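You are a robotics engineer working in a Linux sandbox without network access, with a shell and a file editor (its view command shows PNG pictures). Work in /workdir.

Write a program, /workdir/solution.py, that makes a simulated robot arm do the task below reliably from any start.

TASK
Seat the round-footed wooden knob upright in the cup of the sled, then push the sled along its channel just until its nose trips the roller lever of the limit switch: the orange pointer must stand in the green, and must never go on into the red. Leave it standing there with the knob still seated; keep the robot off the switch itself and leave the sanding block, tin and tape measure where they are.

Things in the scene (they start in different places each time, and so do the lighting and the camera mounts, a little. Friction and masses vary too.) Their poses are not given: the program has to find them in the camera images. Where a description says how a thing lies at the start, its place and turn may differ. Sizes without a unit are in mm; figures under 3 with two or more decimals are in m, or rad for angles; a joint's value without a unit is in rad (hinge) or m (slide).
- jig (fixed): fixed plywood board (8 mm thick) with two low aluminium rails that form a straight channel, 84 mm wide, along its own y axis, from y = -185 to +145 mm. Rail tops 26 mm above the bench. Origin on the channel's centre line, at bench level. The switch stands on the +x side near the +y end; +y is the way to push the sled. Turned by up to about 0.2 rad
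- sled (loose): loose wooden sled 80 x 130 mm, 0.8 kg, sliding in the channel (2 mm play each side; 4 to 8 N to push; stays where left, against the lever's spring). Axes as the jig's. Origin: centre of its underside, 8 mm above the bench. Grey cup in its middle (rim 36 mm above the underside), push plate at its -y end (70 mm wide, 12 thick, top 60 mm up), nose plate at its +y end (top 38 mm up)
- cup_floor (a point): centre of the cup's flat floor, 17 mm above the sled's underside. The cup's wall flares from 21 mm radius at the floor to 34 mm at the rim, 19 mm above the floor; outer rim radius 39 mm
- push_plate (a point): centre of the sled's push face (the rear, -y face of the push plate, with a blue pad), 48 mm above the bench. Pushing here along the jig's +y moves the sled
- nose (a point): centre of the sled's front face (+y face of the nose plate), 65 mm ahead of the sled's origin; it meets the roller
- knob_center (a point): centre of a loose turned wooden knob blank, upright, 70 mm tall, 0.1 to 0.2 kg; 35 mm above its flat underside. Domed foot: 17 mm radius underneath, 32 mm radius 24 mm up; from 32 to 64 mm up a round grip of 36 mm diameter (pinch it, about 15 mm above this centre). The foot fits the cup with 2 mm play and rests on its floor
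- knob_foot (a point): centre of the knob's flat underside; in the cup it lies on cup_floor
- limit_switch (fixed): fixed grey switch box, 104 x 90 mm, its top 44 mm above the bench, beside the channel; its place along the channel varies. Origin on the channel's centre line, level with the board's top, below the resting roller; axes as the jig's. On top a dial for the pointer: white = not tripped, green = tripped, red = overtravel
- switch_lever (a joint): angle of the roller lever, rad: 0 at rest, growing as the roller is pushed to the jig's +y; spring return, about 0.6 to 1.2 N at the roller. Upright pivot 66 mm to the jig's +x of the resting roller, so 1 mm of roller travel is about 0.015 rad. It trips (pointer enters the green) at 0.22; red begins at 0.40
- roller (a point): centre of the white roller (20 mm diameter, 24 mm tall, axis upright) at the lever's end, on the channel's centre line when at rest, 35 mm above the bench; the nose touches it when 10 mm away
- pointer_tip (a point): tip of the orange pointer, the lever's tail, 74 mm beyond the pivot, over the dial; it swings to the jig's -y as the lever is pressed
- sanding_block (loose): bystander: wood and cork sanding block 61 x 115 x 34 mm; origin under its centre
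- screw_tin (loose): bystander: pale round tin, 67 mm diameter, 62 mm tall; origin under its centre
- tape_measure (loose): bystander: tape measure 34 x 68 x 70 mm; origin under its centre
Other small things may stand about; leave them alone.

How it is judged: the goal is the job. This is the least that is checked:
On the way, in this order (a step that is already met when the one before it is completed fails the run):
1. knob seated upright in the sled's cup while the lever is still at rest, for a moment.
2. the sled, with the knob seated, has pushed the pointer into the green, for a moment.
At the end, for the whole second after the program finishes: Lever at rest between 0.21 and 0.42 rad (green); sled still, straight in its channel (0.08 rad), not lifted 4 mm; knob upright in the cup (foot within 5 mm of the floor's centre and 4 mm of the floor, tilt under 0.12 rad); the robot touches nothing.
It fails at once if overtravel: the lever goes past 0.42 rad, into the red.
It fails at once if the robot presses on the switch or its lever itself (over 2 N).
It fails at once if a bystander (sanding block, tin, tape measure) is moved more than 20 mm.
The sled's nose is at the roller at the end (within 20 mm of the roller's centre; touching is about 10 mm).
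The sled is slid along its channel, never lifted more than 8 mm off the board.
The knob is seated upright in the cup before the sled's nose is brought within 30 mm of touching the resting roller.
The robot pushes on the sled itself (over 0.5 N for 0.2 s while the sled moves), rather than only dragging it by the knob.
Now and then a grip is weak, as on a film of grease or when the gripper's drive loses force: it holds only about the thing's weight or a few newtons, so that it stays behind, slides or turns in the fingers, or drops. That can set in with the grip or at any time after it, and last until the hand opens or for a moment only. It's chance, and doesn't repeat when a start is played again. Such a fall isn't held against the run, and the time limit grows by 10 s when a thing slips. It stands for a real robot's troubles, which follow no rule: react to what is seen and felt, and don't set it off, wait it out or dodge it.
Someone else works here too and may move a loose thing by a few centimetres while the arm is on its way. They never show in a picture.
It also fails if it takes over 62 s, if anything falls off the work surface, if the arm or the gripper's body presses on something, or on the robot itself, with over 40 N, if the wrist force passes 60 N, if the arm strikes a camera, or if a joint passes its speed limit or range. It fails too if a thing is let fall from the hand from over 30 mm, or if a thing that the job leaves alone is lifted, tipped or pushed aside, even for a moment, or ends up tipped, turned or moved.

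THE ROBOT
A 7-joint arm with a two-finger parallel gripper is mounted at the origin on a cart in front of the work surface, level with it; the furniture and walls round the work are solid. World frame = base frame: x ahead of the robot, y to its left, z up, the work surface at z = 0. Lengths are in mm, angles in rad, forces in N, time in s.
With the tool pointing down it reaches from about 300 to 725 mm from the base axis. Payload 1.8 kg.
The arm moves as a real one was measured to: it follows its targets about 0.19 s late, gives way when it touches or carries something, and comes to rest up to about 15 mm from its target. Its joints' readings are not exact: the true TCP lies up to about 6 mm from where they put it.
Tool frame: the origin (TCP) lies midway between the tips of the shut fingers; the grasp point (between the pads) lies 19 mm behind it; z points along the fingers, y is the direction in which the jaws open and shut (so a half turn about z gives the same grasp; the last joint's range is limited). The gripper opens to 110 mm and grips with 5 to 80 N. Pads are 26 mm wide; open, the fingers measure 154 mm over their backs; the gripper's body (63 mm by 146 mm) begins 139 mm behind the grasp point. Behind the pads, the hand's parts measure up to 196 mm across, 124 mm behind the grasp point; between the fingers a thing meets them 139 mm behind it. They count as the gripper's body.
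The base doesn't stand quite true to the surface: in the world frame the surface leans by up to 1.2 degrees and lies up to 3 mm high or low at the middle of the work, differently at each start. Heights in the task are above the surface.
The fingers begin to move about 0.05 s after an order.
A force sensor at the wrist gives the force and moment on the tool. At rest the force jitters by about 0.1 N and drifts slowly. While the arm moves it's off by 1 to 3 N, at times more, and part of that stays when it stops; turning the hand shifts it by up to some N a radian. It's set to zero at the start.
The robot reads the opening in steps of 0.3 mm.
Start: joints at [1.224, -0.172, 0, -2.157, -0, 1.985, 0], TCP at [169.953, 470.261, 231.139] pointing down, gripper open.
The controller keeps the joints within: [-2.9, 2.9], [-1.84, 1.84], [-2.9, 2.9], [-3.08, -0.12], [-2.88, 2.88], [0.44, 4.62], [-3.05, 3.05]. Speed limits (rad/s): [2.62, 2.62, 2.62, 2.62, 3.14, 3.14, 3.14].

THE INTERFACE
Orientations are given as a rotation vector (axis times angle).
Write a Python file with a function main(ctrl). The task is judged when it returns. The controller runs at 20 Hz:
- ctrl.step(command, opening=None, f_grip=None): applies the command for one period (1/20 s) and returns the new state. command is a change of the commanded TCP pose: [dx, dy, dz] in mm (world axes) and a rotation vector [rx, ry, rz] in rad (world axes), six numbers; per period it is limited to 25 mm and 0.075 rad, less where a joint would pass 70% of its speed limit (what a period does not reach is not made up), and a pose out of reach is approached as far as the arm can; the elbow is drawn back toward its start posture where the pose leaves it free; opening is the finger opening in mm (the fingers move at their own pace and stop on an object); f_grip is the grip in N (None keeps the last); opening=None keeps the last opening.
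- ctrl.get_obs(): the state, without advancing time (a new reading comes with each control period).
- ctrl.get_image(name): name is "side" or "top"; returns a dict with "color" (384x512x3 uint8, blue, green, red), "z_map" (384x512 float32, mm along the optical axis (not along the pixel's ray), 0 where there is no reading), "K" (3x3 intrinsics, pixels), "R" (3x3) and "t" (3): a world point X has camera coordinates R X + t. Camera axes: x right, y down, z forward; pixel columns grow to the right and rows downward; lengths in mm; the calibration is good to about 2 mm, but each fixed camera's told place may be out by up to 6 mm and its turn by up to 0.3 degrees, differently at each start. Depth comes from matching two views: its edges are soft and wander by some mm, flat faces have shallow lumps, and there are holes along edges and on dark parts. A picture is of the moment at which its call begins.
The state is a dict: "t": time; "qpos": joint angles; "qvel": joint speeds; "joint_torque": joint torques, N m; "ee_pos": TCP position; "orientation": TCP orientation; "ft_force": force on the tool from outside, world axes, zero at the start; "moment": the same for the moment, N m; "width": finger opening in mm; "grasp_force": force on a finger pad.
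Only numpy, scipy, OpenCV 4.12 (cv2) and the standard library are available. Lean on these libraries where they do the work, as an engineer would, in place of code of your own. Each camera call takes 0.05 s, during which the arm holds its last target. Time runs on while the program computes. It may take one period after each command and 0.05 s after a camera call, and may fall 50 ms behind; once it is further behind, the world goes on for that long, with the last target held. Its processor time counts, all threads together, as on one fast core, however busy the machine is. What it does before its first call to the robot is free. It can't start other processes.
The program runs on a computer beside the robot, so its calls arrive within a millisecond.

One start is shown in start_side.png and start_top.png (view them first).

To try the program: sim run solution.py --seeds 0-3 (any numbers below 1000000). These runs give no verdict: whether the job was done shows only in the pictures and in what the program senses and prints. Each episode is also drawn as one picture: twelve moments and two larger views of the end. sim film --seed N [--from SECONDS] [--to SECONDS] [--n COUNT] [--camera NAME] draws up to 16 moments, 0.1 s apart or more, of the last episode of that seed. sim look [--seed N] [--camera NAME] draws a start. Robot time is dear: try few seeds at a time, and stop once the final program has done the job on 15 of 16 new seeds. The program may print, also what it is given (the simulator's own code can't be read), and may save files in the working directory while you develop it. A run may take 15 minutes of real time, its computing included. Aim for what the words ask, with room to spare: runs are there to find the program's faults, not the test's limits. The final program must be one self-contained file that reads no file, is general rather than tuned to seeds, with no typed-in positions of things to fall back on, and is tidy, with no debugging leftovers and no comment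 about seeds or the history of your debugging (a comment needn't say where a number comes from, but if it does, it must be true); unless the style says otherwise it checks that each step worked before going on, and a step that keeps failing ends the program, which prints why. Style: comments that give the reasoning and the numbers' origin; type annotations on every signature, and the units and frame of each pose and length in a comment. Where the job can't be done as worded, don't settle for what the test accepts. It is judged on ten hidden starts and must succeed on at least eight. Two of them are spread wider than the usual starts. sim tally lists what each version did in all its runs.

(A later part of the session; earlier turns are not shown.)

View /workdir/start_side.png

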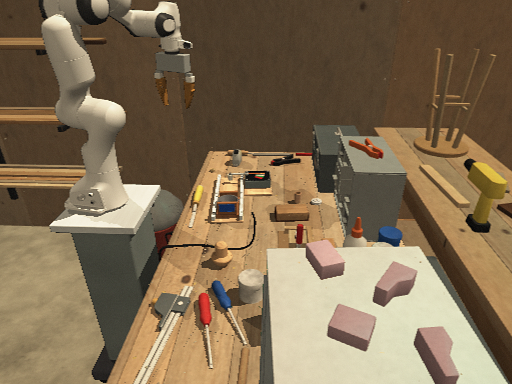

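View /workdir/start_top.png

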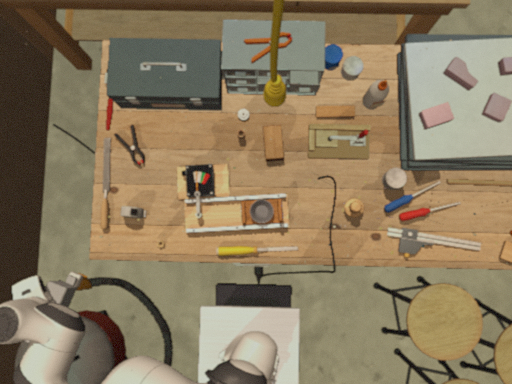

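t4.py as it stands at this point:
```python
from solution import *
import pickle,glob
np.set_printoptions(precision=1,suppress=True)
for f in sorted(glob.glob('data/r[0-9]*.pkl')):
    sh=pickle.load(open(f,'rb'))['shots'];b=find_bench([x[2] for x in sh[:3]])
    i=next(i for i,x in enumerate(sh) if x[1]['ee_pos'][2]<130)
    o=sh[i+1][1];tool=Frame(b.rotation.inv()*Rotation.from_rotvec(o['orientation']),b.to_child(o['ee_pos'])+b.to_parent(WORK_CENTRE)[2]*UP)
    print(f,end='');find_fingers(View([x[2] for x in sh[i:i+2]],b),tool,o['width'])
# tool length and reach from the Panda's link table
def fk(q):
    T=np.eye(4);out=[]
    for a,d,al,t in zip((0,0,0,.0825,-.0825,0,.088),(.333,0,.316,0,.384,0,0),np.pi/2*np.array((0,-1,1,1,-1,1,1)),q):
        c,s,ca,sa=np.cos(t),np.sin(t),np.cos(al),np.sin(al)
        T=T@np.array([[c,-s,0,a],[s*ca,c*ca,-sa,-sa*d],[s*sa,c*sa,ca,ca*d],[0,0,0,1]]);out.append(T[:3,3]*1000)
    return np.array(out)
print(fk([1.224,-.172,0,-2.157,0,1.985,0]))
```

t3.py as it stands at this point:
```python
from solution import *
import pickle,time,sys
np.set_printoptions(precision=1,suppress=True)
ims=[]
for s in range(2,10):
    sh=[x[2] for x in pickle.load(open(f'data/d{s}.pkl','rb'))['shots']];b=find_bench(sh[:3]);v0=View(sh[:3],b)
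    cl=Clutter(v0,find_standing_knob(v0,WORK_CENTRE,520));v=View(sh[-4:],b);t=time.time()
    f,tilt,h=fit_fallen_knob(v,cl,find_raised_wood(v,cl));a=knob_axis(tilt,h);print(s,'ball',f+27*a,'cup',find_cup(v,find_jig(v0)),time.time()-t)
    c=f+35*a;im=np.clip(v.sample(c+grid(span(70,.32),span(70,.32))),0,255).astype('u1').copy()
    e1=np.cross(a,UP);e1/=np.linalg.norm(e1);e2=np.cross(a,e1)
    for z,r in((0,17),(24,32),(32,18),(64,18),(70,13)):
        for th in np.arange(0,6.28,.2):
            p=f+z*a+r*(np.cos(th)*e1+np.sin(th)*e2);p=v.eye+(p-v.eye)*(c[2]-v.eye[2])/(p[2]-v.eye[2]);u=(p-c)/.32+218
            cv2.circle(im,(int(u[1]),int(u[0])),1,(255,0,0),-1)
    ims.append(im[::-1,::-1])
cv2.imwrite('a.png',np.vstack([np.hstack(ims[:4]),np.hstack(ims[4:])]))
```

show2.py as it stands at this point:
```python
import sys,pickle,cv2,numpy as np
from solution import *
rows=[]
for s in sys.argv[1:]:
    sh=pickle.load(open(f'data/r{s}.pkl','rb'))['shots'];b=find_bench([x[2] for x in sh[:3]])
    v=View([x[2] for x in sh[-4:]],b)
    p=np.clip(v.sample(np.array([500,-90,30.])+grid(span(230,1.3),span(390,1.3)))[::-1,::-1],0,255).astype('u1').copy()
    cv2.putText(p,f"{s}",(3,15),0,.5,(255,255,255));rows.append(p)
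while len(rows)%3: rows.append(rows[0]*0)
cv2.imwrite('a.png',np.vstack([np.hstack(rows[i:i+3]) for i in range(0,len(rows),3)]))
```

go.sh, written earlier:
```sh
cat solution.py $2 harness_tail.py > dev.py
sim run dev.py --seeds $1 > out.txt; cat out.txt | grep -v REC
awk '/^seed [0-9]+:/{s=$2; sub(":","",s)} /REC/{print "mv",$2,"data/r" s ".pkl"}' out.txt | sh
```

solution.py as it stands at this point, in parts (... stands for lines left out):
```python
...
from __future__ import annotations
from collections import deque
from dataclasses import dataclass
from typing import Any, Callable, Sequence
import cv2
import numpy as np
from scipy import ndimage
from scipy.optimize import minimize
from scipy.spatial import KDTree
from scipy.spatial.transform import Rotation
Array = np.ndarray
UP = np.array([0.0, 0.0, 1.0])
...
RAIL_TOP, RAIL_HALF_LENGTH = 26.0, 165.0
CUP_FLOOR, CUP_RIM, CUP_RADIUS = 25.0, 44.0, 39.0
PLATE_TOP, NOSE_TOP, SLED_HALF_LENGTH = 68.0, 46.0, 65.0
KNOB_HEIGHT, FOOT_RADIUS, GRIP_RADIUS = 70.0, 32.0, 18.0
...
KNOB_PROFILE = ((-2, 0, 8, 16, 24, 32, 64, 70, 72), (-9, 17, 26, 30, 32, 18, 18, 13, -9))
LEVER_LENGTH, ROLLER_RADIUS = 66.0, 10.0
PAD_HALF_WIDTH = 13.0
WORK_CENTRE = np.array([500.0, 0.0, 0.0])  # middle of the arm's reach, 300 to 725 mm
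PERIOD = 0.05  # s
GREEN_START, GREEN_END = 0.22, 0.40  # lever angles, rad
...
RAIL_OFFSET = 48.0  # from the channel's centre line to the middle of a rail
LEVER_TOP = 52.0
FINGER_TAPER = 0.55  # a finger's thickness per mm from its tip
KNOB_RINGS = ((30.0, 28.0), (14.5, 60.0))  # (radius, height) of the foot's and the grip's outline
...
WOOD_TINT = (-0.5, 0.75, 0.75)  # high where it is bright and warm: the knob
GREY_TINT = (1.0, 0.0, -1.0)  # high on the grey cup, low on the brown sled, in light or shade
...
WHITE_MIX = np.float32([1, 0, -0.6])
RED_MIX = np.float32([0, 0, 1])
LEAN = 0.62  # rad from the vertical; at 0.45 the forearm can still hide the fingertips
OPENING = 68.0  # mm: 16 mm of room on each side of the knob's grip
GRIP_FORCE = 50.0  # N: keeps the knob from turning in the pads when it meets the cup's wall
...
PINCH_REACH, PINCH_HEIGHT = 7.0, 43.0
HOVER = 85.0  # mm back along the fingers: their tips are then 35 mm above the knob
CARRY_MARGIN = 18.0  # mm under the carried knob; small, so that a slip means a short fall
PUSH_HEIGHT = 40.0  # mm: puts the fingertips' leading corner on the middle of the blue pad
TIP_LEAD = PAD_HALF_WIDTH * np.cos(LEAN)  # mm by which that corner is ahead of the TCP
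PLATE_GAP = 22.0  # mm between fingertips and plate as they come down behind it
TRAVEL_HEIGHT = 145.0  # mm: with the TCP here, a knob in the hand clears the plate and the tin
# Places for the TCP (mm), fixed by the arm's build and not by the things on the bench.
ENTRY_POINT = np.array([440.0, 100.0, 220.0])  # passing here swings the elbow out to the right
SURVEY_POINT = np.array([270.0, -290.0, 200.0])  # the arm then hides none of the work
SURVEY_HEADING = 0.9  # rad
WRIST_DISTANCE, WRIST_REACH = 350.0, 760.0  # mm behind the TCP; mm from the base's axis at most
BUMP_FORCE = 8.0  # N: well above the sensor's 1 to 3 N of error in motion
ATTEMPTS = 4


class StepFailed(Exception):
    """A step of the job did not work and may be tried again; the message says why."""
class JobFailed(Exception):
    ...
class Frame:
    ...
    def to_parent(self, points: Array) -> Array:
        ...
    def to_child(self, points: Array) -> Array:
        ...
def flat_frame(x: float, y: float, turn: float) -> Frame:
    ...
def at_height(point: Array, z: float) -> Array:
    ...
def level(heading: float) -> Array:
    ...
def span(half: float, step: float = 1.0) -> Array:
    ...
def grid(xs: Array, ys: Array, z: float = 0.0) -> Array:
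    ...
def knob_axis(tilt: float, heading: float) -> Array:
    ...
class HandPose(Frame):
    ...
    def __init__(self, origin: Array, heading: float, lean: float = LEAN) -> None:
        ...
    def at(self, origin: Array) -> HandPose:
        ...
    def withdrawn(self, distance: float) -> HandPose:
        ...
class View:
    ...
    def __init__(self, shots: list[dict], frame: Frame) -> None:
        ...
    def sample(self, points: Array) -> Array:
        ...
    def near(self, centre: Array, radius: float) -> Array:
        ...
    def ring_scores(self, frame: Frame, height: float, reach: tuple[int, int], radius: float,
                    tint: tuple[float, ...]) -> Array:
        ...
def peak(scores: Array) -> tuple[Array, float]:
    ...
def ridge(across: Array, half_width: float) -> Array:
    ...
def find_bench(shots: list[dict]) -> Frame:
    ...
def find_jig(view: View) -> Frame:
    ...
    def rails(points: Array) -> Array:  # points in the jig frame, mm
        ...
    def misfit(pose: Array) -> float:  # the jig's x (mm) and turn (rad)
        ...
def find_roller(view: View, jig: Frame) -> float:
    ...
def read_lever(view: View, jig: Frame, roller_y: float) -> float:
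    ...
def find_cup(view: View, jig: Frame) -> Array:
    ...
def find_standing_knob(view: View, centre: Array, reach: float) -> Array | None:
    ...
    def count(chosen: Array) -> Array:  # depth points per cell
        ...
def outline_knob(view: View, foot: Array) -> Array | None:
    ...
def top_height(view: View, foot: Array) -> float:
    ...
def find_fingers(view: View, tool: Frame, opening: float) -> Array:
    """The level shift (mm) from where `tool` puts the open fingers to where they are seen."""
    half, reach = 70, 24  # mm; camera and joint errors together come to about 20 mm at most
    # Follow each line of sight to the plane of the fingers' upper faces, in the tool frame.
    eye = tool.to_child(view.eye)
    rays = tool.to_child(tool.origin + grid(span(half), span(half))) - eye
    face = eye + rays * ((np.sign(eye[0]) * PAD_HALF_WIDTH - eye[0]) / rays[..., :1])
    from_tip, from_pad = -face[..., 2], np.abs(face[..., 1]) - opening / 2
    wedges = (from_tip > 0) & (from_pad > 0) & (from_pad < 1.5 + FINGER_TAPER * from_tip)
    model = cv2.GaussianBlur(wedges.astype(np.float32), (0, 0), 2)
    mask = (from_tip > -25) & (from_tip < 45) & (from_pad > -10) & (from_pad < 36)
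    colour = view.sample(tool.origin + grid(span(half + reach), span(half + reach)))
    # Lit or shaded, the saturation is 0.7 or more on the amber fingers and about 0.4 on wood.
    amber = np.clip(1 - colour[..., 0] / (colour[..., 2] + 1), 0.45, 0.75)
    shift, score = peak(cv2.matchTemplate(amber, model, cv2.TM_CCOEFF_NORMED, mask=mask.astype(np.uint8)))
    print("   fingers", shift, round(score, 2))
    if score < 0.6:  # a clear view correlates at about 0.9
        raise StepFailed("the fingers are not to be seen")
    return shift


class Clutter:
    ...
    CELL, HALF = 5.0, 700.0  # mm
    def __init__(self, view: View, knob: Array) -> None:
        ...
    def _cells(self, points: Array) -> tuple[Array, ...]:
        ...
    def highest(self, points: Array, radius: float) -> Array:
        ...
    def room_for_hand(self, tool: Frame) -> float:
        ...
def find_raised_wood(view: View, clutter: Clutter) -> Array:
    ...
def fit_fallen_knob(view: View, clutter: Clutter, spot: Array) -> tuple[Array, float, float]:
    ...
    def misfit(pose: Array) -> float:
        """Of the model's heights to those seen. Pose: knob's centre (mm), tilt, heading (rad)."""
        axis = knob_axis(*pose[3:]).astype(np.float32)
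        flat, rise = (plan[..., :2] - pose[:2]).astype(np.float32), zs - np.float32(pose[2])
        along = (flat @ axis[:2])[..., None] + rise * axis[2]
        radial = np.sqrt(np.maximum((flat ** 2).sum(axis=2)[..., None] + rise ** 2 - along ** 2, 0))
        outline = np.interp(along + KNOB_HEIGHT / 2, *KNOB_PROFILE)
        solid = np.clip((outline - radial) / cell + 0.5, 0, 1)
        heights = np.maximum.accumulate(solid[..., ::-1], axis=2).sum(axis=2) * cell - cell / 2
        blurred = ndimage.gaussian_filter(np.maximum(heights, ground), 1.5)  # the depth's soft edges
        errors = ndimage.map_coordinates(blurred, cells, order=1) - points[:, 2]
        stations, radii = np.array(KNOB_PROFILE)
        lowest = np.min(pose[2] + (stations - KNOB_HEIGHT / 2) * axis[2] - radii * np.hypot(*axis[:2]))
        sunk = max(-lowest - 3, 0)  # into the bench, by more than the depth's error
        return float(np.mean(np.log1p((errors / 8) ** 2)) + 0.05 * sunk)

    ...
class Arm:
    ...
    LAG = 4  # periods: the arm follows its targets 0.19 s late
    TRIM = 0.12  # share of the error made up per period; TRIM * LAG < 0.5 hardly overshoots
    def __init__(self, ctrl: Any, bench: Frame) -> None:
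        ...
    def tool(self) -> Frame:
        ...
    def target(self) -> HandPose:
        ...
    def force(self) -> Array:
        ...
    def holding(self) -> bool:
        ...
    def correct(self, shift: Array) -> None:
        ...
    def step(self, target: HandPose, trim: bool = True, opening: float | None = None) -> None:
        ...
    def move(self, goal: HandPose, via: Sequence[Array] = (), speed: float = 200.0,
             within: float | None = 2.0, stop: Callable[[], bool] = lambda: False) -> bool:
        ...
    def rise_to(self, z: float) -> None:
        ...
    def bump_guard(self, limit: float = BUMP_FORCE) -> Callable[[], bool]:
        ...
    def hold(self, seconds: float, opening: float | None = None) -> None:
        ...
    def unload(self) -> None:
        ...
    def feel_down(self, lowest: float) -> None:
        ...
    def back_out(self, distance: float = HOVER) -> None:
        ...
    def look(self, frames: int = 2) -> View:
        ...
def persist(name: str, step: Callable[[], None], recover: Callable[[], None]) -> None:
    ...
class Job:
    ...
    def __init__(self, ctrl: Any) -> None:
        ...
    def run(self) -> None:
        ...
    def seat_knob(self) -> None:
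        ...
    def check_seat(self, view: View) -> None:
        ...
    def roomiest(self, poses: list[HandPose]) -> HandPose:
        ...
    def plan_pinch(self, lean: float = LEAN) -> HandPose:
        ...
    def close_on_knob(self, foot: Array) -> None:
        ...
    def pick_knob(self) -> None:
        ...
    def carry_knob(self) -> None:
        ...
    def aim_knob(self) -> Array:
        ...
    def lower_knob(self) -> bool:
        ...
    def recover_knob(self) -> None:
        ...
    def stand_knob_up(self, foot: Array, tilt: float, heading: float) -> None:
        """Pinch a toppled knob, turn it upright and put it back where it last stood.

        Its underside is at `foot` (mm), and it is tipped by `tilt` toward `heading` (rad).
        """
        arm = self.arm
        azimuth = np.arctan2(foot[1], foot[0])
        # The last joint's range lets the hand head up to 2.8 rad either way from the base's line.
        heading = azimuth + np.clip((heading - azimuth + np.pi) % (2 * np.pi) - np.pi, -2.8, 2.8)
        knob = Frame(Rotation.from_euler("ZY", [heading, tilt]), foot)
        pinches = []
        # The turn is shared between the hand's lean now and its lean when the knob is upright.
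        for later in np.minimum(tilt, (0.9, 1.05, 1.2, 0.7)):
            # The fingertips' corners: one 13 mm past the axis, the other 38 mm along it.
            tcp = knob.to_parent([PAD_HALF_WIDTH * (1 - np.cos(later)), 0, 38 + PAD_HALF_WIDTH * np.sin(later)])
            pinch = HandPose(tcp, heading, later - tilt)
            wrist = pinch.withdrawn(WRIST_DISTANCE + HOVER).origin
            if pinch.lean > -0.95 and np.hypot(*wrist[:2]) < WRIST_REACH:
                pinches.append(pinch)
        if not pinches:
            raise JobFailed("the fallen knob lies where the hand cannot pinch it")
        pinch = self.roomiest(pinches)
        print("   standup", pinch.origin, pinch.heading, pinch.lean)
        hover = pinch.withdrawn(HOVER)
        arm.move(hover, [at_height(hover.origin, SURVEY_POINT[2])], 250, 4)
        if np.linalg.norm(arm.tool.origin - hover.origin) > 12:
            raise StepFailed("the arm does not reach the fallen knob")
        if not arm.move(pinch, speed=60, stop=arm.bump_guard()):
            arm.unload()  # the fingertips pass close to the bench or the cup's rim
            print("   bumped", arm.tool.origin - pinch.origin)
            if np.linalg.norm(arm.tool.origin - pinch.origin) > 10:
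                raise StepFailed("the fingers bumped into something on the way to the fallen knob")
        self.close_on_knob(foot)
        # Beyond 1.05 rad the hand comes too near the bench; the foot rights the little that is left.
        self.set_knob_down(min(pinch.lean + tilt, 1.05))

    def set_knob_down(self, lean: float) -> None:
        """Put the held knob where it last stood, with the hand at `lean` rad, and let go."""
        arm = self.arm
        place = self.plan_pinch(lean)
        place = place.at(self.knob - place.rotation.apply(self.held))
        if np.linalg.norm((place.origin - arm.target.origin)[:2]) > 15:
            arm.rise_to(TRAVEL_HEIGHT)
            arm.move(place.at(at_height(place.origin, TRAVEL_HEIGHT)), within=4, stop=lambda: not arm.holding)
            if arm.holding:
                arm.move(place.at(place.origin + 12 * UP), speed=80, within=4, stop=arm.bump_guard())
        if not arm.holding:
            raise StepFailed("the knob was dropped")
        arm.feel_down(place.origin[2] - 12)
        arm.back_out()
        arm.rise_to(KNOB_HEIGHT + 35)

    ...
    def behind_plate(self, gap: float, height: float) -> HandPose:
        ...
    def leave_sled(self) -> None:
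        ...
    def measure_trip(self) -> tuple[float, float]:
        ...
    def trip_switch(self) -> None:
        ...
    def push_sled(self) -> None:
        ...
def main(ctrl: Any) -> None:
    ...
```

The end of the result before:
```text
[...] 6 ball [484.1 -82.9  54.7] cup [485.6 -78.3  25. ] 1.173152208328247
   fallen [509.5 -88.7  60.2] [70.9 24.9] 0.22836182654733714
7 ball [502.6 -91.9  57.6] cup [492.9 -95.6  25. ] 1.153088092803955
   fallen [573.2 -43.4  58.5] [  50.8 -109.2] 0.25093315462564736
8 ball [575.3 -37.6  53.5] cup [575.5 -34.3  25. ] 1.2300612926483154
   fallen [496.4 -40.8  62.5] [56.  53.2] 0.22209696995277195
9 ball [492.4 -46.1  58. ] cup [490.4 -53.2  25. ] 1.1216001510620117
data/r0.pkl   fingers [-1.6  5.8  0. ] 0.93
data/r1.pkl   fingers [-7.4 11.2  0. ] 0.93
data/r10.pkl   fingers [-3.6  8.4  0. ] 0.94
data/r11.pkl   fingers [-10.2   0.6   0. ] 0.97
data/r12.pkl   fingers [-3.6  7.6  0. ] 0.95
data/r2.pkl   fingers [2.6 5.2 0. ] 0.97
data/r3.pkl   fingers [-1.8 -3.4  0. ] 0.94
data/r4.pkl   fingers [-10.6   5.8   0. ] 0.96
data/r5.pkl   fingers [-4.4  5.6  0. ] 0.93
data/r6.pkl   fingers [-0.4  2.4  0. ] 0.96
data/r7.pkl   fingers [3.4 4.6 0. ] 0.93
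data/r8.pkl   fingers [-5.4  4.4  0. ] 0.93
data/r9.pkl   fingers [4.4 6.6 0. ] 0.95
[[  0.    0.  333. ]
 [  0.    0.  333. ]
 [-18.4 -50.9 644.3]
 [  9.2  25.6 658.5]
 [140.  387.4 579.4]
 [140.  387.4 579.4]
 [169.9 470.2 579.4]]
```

```bash
cd /workdir; python3 - <<'E'
s=open('solution.py').read()
def rep(a,b):
    global s
    assert s.count(a)==1,a
    s=s.replace(a,b)
rep('(0.9, 1.05, 1.2, 0.7))','(0.9, 1.05, 1.2, 0.7, 1.4, 1.55))')
rep('350.0, 760.0','350.0, 740.0')
rep('''        # Beyond 1.05 rad the hand comes too near the bench; the foot rights the little that is left.
        self.set_knob_down(min(pinch.lean + tilt, 1.05))''','''        # Beyond 1.05 rad the hand comes near the bench, so up to 0.33 rad is left to the flat
        # foot, which rights the knob from about atan(17 / 35) = 0.45 rad.
        upright = pinch.lean + tilt
        self.set_knob_down(max(min(upright, 1.05), upright - 0.33))''')
open('solution.py','w').write(s)
E
for s in 2-3 5 8; do sh go.sh $s p_drop.py | grep -vE "look|cup \[|outline|drawn|travel|sag|standing \[|printed"; done
```

```text
seed 2: ran (58.73 s, 1.77 s of it while the program computed)
  peaks (forces smoothed over 0.04 s; joint_speed as a share of its limit): {'wrist_N': 17.17, 'joint_speed': 0.58}; upsets: ['knob was moved 19 mm at 3.1 s']
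       rooms [15 15 15 15 15 15]
       fingers [2.8 5.4 0. ] 0.97
       rooms [15 15 15 15 15 15]
       fingers [-0.8  0.4  0. ] 0.97
    DROP at 95 10.4333 [474.3 -88.7  88.9]
    seating the knob: the knob was dropped
       rooms [15 15 15 15 15 15]
       lowered [ 428.4 -258.    27.7] 28.574538403591326 [  3.3  -0.3 -11.1]
       seated? [-0.4 -7.6  0. ] 0.38 [1.6 7.6 0. ] 28.2930347176067
       fallen [ 420.2 -276.6   26.5] [107.2  61.8] 0.16272380331563893
       rooms [2.6 2.1 1.7 1.6]
       standup [ 425.7 -266.3   16. ] 1.0785022775414 -0.8214870545734454
       rooms [15 15 15 15 15 15]
       lowered [ 409.7 -272.5   48.9] 36.9672639932632 [-1.3 -1.6  6.3]
       rooms [15 15 15 15 15 15]
       fingers [ 1.4 -2.6  0. ] 0.97
       lowered [502.4   0.3  66.4] 60.0 [-1.7 -0.7  6.3]
       seat [-1.3  1.2 -1. ]
       seated? [-0.4  0.6  0. ] 0.76 [-1.4 -0.6  0. ] 93.8809489092547
       seated? [-0.6  0.6  0. ] 0.76 [-1.4 -0.6  0. ] 95.40083969021669
       seated? [-0.6  0.8  0. ] 0.75 [-1.4 -0.6  0. ] 97.37147889839412
       seated? [-1.4  0.6  0. ] 0.77 [-2.2 -1.4  0. ] 92.65890142092667
       seated? [-0.6  0.4  0. ] 0.76 [-1.2 -1.4  0. ] 94.85939141089693
       seated? [-0.6  0.4  0. ] 0.76 [-1.4 -1.4  0. ] 93.34039171430618
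       seated? [-0.6  0.4  0. ] 0.76 [-1.4 -1.4  0. ] 94.94614812243333
    done: the knob is seated and the lever stands at 0.31 rad
seed 3: ran (22.27 s, 1.72 s of it while the program computed)
  peaks (forces smoothed over 0.04 s; joint_speed as a share of its limit): {'wrist_N': 2.45, 'joint_speed': 0.63}; upsets: ['knob was moved 25 mm at 3.0 s']
       rooms [15 15 15 15 15 15]
       fingers [21. 20.  0.] nan
       rooms [15 15 15 15 15 15]
       fingers [-12.  16.   0.] nan
    seating the knob: the fingers closed to 1 mm, not on the knob's grip
       seated? [-10.4  10.2   0. ] 0.02 [-4.8 10.4  0. ] 24.706239527128673
       fallen [ 514.5 -277.6   44.1] [-0.1 35.2] 0.23566822939463206
       rooms [15 15 15 15 15 15]
       fingers [-24.4   5.    0. ] nan
    seating the knob: the knob is not between the fingers
       seated? [-10.4  10.6   0. ] 0.02 [-1.6 -5.6  0. ] 26.02155795684871
       fallen [ 527.  -271.7   30.4] [132.1   5. ] 0.2830594473785267
    stopped: the fallen knob lies where the hand cannot pinch it
2 run
seed 5: ran (50.13 s, 2.08 s of it while the program computed)
  peaks (forces smoothed over 0.04 s; joint_speed as a share of its limit): {'wrist_N': 6.37, 'joint_speed': 0.68}
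       rooms [15 15 15 15 15 15]
       fingers [-4.6  5.4  0. ] 0.93
    DROP at 60 9.5833 [448.8 -85.2  93.8]
    seating the knob: the knob was dropped
       seated? [1.4 1.2 0. ] 0.44 [12.4 12.4  0. ] 74.80176018292309
       fallen [465.1 -20.7  56.3] [40.  39.5] 0.25373251236312444
       rooms [15 15 15 15 15 15]
       standup [472.5 -14.6  63.1] 0.6896478641097193 0.0
       rooms [15 15 15 15 15 15]
       lowered [ 471.5 -256.3   45.6] 36.56635579750932 [-0.2 -0.8  6.2]
       rooms [15 15 15 15 15 15]
       fingers [ 1.4 -2.6  0. ] 0.93
       rooms [15 15 15 15 15 15]
       fingers [-0.4  0.6  0. ] 0.93
       lowered [457.2 -20.3  67.3] 60.0 [-4.4 -1.5 12.7]
       seat [-1.3  0.  -0.2]
       seated? [-1.2 -0.4  0. ] 0.78 [-1.4  0.4  0. ] 92.94636402650326
       seated? [-0.8 -0.4  0. ] 0.78 [-1.4  0.4  0. ] 93.07073821650113
       seated? [-0.8 -0.4  0. ] 0.78 [-1.4  0.4  0. ] 89.4587230611229
       seated? [-1.4  0.6  0. ] 0.77 [-1.6  0.6  0. ] 89.54244213387824
       seated? [-0.8  0.6  0. ] 0.77 [-1.4  0.6  0. ] 91.97056821744627
       seated? [-1.2  0.4  0. ] 0.78 [-1.6  0.4  0. ] 93.40788056505289
       seated? [-1.4  0.4  0. ] 0.78 [-1.6  0.4  0. ] 92.64667743898133
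    done: the knob is seated and the lever stands at 0.32 rad
1 run
seed 8: ran (55.9 s, 1.75 s of it while the program computed)
  peaks (forces smoothed over 0.04 s; joint_speed as a share of its limit): {'wrist_N': 5.94, 'joint_speed': 0.72}; upsets: ['knob was moved 16 mm at 3.0 s']
       rooms [15 15 15 15 15 15]
       fingers [-5.4  4.6  0. ] 0.93
       rooms [15 15 15 15 15 15]
       fingers [-0.6  1.2  0. ] 0.94
    DROP at 8 11.025 [571.7 -35.4  91.8]
    seating the knob: the knob was dropped
       seated? [-2.4 -2.2  0. ] 0.45 [ 8.8 -2.2  0. ] 73.89057543596755
       fallen [573.  -42.4  57.9] [  51.1 -115.7] 0.26367703668310766
       rooms [7.9 7.9 7.9 5.7 7.9 7.9]
       standup [567.2 -54.3  62.4] -2.01847483502672 0.0
       rooms [15 15 15 15 15 15]
       lowered [ 494.  -242.7   47.2] 37.41606148739835 [-1.1 -0.4  6.3]
       rooms [15 15 15 15 15 15]
       fingers [ 0.2 -1.2  0. ] 0.91
       lowered [574.2 -28.1  65.3] 60.0 [-1.7 -0.8  6.4]
       seat [-2.   0.2 -0.2]
       seated? [-1.4  0.4  0. ] 0.77 [-2.4 -0.2  0. ] 90.1884108293915
       seated? [-1.4  0.4  0. ] 0.77 [-2.4 -0.2  0. ] 91.58639703129973
       seated? [-1.4  0.4  0. ] 0.77 [-2.4 -0.2  0. ] 89.3802029706776
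       seated? [-1.6  0.6  0. ] 0.77 [-2.6  0.2  0. ] 89.18567137350124
       seated? [-1.8  0.4  0. ] 0.76 [-2.6 -0.4  0. ] 89.264448195554
       seated? [-1.6  0.4  0. ] 0.77 [-2.6 -0.4  0. ] 94.25378330809133
       seated? [-1.6  0.4  0. ] 0.77 [-2.6 -0.2  0. ] 90.49454459528295
    done: the knob is seated and the lever stands at 0.30 rad
1 run
```

```bash
cd /workdir; python3 - <<'E'
s=open('solution.py').read()
def rep(a,b):
    global s
    assert s.count(a)==1,a
    s=s.replace(a,b)
rep('''    amber = np.clip(1 - colour[..., 0] / (colour[..., 2] + 1), 0.45, 0.75)
    shift, score = peak(cv2.matchTemplate(amber, model, cv2.TM_CCOEFF_NORMED, mask=mask.astype(np.uint8)))
''','''    amber = np.interp(1 - colour[..., 0] / (colour[..., 2] + 1), (0.45, 0.72), (0, 1)).astype(np.float32)
    errors = cv2.matchTemplate(amber, model, cv2.TM_SQDIFF, mask=mask.astype(np.uint8))
    shift, score = peak(1 - errors / np.sum(model[mask] ** 2))
''')
rep('''    if score < 0.6:  # a clear view correlates at about 0.9''','''    if score < 0.4:  # a clear view scores about 0.85, the bare bench 0''')
rep('350.0, 740.0','350.0, 770.0')
rep('''        return float(np.mean(np.log1p((errors / 8) ** 2)) + 0.05 * sunk)''','''        overturned = max(np.arccos(axis[2]) - 2.0, 0)  # lying on the bench it is tipped 1.95 rad
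        return float(np.mean(np.log1p((errors / 8) ** 2)) + 0.05 * sunk + 0.3 * overturned)''')
i=s.index('        if np.linalg.norm((place.origin - arm.target.origin)[:2]) > 15:');j=s.index('        arm.back_out()\n        arm.rise_to(KNOB')
s=s[:i]+'''        hanging = True
        if np.linalg.norm((place.origin - arm.target.origin)[:2]) > 15:
            arm.rise_to(TRAVEL_HEIGHT)
            arm.move(place.at(at_height(place.origin, TRAVEL_HEIGHT)), within=4, stop=lambda: not arm.holding)
            if not arm.holding:
                raise StepFailed("the knob was dropped")
            hanging = arm.move(place.at(place.origin + 14 * UP), speed=70, within=4, stop=arm.bump_guard(5))
        if hanging:
            arm.feel_down(place.origin[2] - 12)
        else:  # it had slid down in the fingers and has met the bench early
            arm.unload()
'''+s[j:]
open('solution.py','w').write(s)
E
python3 t4.py | head -13; python3 t3.py | grep fallen;  sh go.sh 3-4 p_drop.py | grep -vE "look|cup \[|outline|drawn|travel|sag|standing \[|printed|seated\?"; sim film --seed 4 --from 14 --to 36 --n 16
```

```text
data/r0.pkl   fingers [-0.6  7.4  0. ] 0.86
data/r1.pkl   fingers [-6.8 12.6  0. ] 0.85
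data/r10.pkl   fingers [-3.4  9.2  0. ] 0.89
data/r11.pkl   fingers [-9.6  1.6  0. ] 0.93
data/r12.pkl   fingers [-3.4  8.4  0. ] 0.9
data/r2.pkl   fingers [3.4 6.4 0. ] 0.94
data/r3.pkl   fingers [-1.6 -2.6  0. ] 0.89
data/r4.pkl   fingers [-10.4   6.6   0. ] 0.91
data/r5.pkl   fingers [-3.8  7.2  0. ] 0.85
data/r6.pkl   fingers [-0.8  1.6  0. ] 0.93
data/r7.pkl   fingers [3.8 5.4 0. ] 0.87
data/r8.pkl   fingers [-4.6  6.2  0. ] 0.84
data/r9.pkl   fingers [5.2 7.8 0. ] 0.89
   fallen [503.    0.2  58.8] [69.1 70.3] 0.24442371098694252
   fallen [ 501.1 -312.8   29.3] [108.7 -80. ] 0.24557091442093892
   fallen [446.1 -88.2  25.8] [ 114.3 -124.4] 0.15068185247088442
   fallen [479.2 -20.2  51. ] [86.6 19.9] 0.2780725180010532
   fallen [484.7 -76.9  60. ] [49.1 84.1] 0.23613161776899574
   fallen [509.5 -88.7  60.2] [70.9 24.9] 0.22836182654733714
   fallen [573.2 -43.4  58.5] [  50.8 -109.2] 0.25093315462564736
   fallen [496.4 -40.8  62.5] [56.  53.2] 0.22209696995277195
seed 3: ran (15.47 s, 1.17 s of it while the program computed)
  peaks (forces smoothed over 0.04 s; joint_speed as a share of its limit): {'wrist_N': 2.59, 'joint_speed': 0.6}; upsets: ['knob was moved 25 mm at 3.1 s']
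       rooms [15 15 15 15 15 15]
       fingers [-1.6 -2.6  0. ] 0.88
       rooms [15 15 15 15 15 15]
       fingers [-1.   0.6  0. ] 0.91
    DROP at 120 10.725 [ 499.6 -196.5   94.4]
    seating the knob: the knob was dropped
       fallen [ 450.6 -416.6   25.1] [109.6  40. ] 0.1883712241951291
       rooms [-29.8 -26.1 -16.4 -18.3]
    stopped: there is no room for the hand at the knob
seed 4: ran (56.28 s, 1.68 s of it while the program computed)
  peaks (forces smoothed over 0.04 s; joint_speed as a share of its limit): {'wrist_N': 5.9, 'joint_speed': 0.67}
       rooms [15 15 15 15 15 15]
       fingers [-10.4   6.6   0. ] 0.91
    DROP at 120 10.0083 [487.2 -34.1  91.5]
    seating the knob: the knob was dropped
       fallen [445.5 -96.3  26.2] [ 114.5 -124.9] 0.14181612488325504
       rooms [-2.9 -3.6 -5.5 -5.7]
       standup [ 439.6 -104.8   14.4] -2.179539087549564 -0.9480013958555766
       rooms [ 15.  15.  15.  15. -16.  15.]
       lowered [ 509.1 -214.2   55.1] 38.19685797857627 [-0.5 -0.9  6.4]
       rooms [15 15 15 15 15 15]
       fingers [ 0.6 -1.8  0. ] 0.91
       rooms [15.  15.   8.9 15.   7.4 15. ]
       fingers [-0.4  0.2  0. ] 0.9
       lowered [470.6  87.1  66.8] 60.0 [-2.2 -0.3  6.2]
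       seat [-1.1  1.4  0.2]
    done: the knob is seated and the lever stands at 0.30 rad
2 run
picture: /workdir/pics/part_1_4.png
```

View /workdir/pics/part_1_4.png

```bash
cd /workdir; python3 show2.py 3; grep look out.txt | tail -22 | cut -c1-130; cat > t5.py <<'E'
from solution import *
import pickle
sh=[x[2] for x in pickle.load(open('data/r4.pkl','rb'))['shots']];b=find_bench(sh[:3]);v0=View(sh[:3],b)
cl=Clutter(v0,find_standing_knob(v0,WORK_CENTRE,520))
cv2.imwrite('b.png',cv2.resize(cv2.applyColorMap(np.clip(cl.heights*2,0,255).astype('u1'),cv2.COLORMAP_TURBO)[60:230][::-1,::-1],None,fx=4,fy=4,interpolation=0))
E
python3 t5.py
```

View /workdir/a.png

View /workdir/b.png

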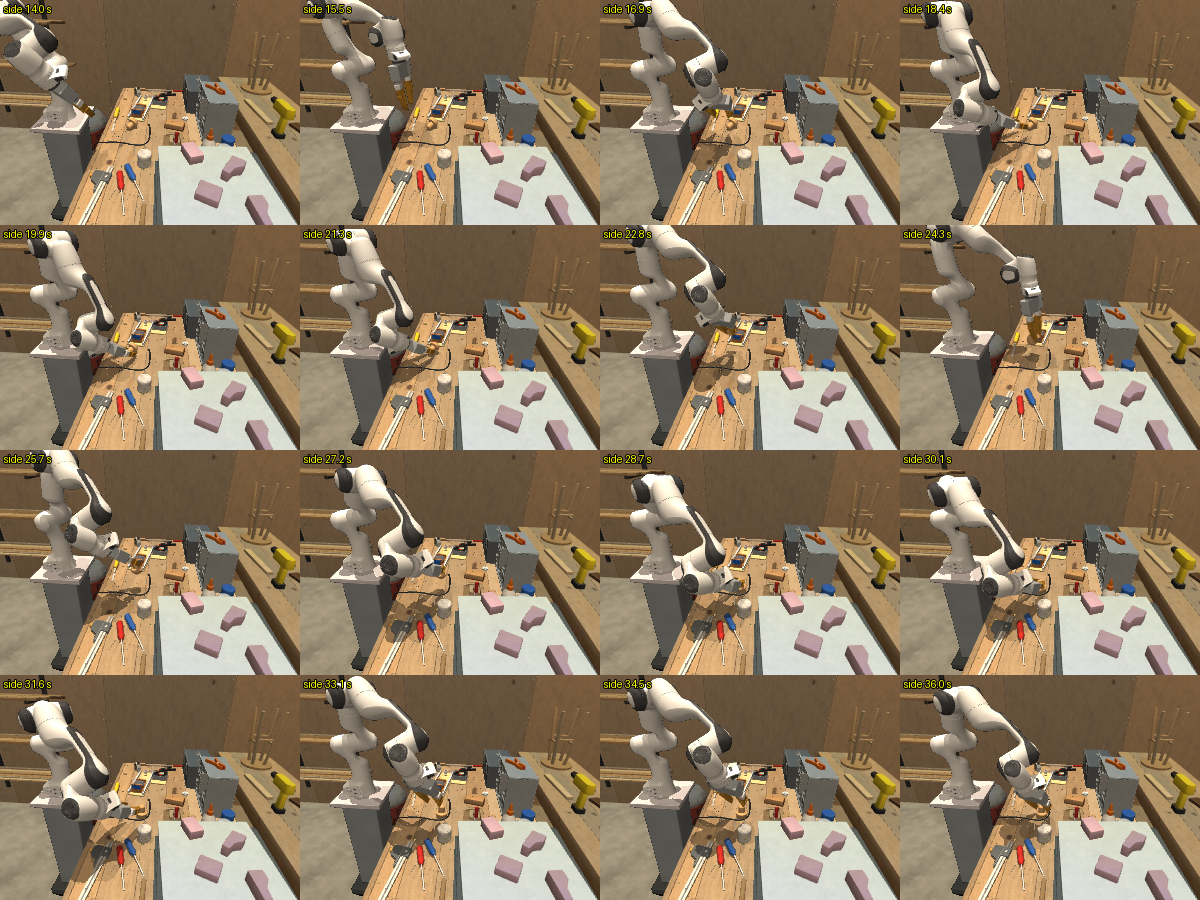

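```text
    8.5 look [ 520.2 -271.3   39.9] [ 1.1 -0.3 -3.1] [-0.2 -0.5  0.2] [ 1.3 -1.  -2.  -2.  -0.3  2.2 -1.6] 68.0
    9.8 look [ 520.3 -274.9   64.5] [ 1.2 -3.9 -0.5] [-0.1 -0.2 -0.9] [ 1.3 -1.  -1.9 -2.  -0.3  2.2 -1.6] 32.7
    13.0 look [ 263.4 -292.5  197.8] [-6.6 -2.5 -2.2] [-1.3 -0.9  0.7] [ 0.1 -0.8 -1.3 -2.4 -0.1  1.9 -1.8] 68.0
    13.5 look [ 261.6 -284.3  201.5] [-8.4  5.7  1.5] [ 0.3 -0.6 -0. ] [ 0.1 -0.7 -1.2 -2.4 -0.1  1.9 -1.8] 68.0
    4.8 look [ 490.3 -264.3  114.7] [ 3.4 -3.5  2.5] [ 0.2 -0.6 -0.7] [ 1.3 -0.8 -1.9 -2.  -0.1  2.  -1.7] 68.0
    7.2 look [ 507.9 -216.2   40.3] [ 0.9 -0.8 -2.7] [ 0.  -0.2 -1.3] [ 1.4 -0.9 -2.  -2.  -0.3  2.2 -1.6] 68.0
    8.5 look [ 510.2 -215.3   64.4] [ 3.2  0.1 -0.6] [-0.7  0.  -3.1] [ 1.3 -0.9 -1.9 -2.  -0.3  2.2 -1.6] 33.0
    12.5 look [ 268.3 -283.9  204.7] [-1.7  6.1  4.7] [-1.7 -1.1 -0.8] [ 0.1 -0.7 -1.2 -2.4 -0.   1.9 -1.8] 68.0
    13.0 look [ 263.8 -291.5  201. ] [-6.2 -1.5  1. ] [-0.2  0.5 -0.9] [ 0.1 -0.6 -1.2 -2.3 -0.   1.9 -1.9] 68.0
    33.1 look [ 478.9 -261.3  111.1] [-8.2 -0.7 -1.1] [-0.4 -0.4 -1.2] [-1.   0.3  0.2 -1.9  0.5  1.9 -2.2] 68.0
    34.2 look [ 496.5 -261.3  111.2] [-2.4 -1.  -1. ] [-0.  -0.5 -1.2] [-1.   0.4  0.2 -1.9  0.5  1.9 -2.2] 68.0
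    36.6 look [ 519.  -213.4   40.6] [ 0.7  1.2 -2.4] [-0.1  0.  -1.3] [-0.9  0.4  0.2 -2.   0.6  2.1 -2.2] 68.0
    37.8 look [ 520.  -217.3   64.9] [ 1.7 -2.7 -0.1] [ 0.1 -0.4 -3.1] [-0.9  0.4  0.2 -2.   0.6  2.1 -2.2] 33.0
    41.0 look [468.1  85.2 128.1] [-2.8  0.1  0.4] [ 0.4 -0.4 -2.7] [-0.4 -0.1  0.2 -2.4  0.8  2.2 -2.1] 33.0
    42.8 look [473.1  85.6  78.5] [ 1.6 -0.2 -2.2] [ 0.6 -1.  -2.7] [-0.3  0.   0.1 -2.4  0.8  2.3 -2.2] 33.0
    46.8 look [454.4 -19.6 108.1] [-0.8 -2.3 -1.9] [ 1.  -0.5 -1.4] [-0.4  0.  -0.1 -2.4  0.7  2.1 -2.3] 68.0
    46.9 look [454.7 -18.5 108.2] [-0.5 -1.3 -1.8] [ 0.6 -0.6 -1.3] [-0.4  0.  -0.1 -2.4  0.7  2.1 -2.3] 68.0
    48.9 look [459.4 -18.2  39.5] [ 4.3 -0.9 -0.5] [ 0.7 -0.8 -1.1] [-0.4  0.2  0.  -2.4  0.8  2.2 -2.4] 0.6
    52.0 look [478.2 129.2  40.1] [-0.   0.1  0.1] [-0.2 -5.2 -0.7] [-0.2  0.1  0.2 -2.4  0.9  2.4 -2.2] 0.6
    52.8 look [478.8 144.8  40.5] [-1.4  2.8  0.5] [ 0.2 -4.9 -1.7] [-0.2  0.1  0.2 -2.4  1.   2.4 -2.2] 0.6
    53.4 look [479.  147.3  40.6] [-2.   0.   0.6] [-0.  -5.  -1.8] [-0.1  0.1  0.1 -2.4  1.   2.4 -2.2] 0.6
    54.8 look [477.1 123.3 114. ] [-0.2 -0.   4. ] [-0.1 -1.1 -1.3] [-0.1 -0.   0.1 -2.4  0.8  2.3 -2.1] 0.6
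   standing [ 503.2 -221.6    0. ] 0.89
   outline [ 0.8 -0.4  0. ] 0.54 top 69.9
```

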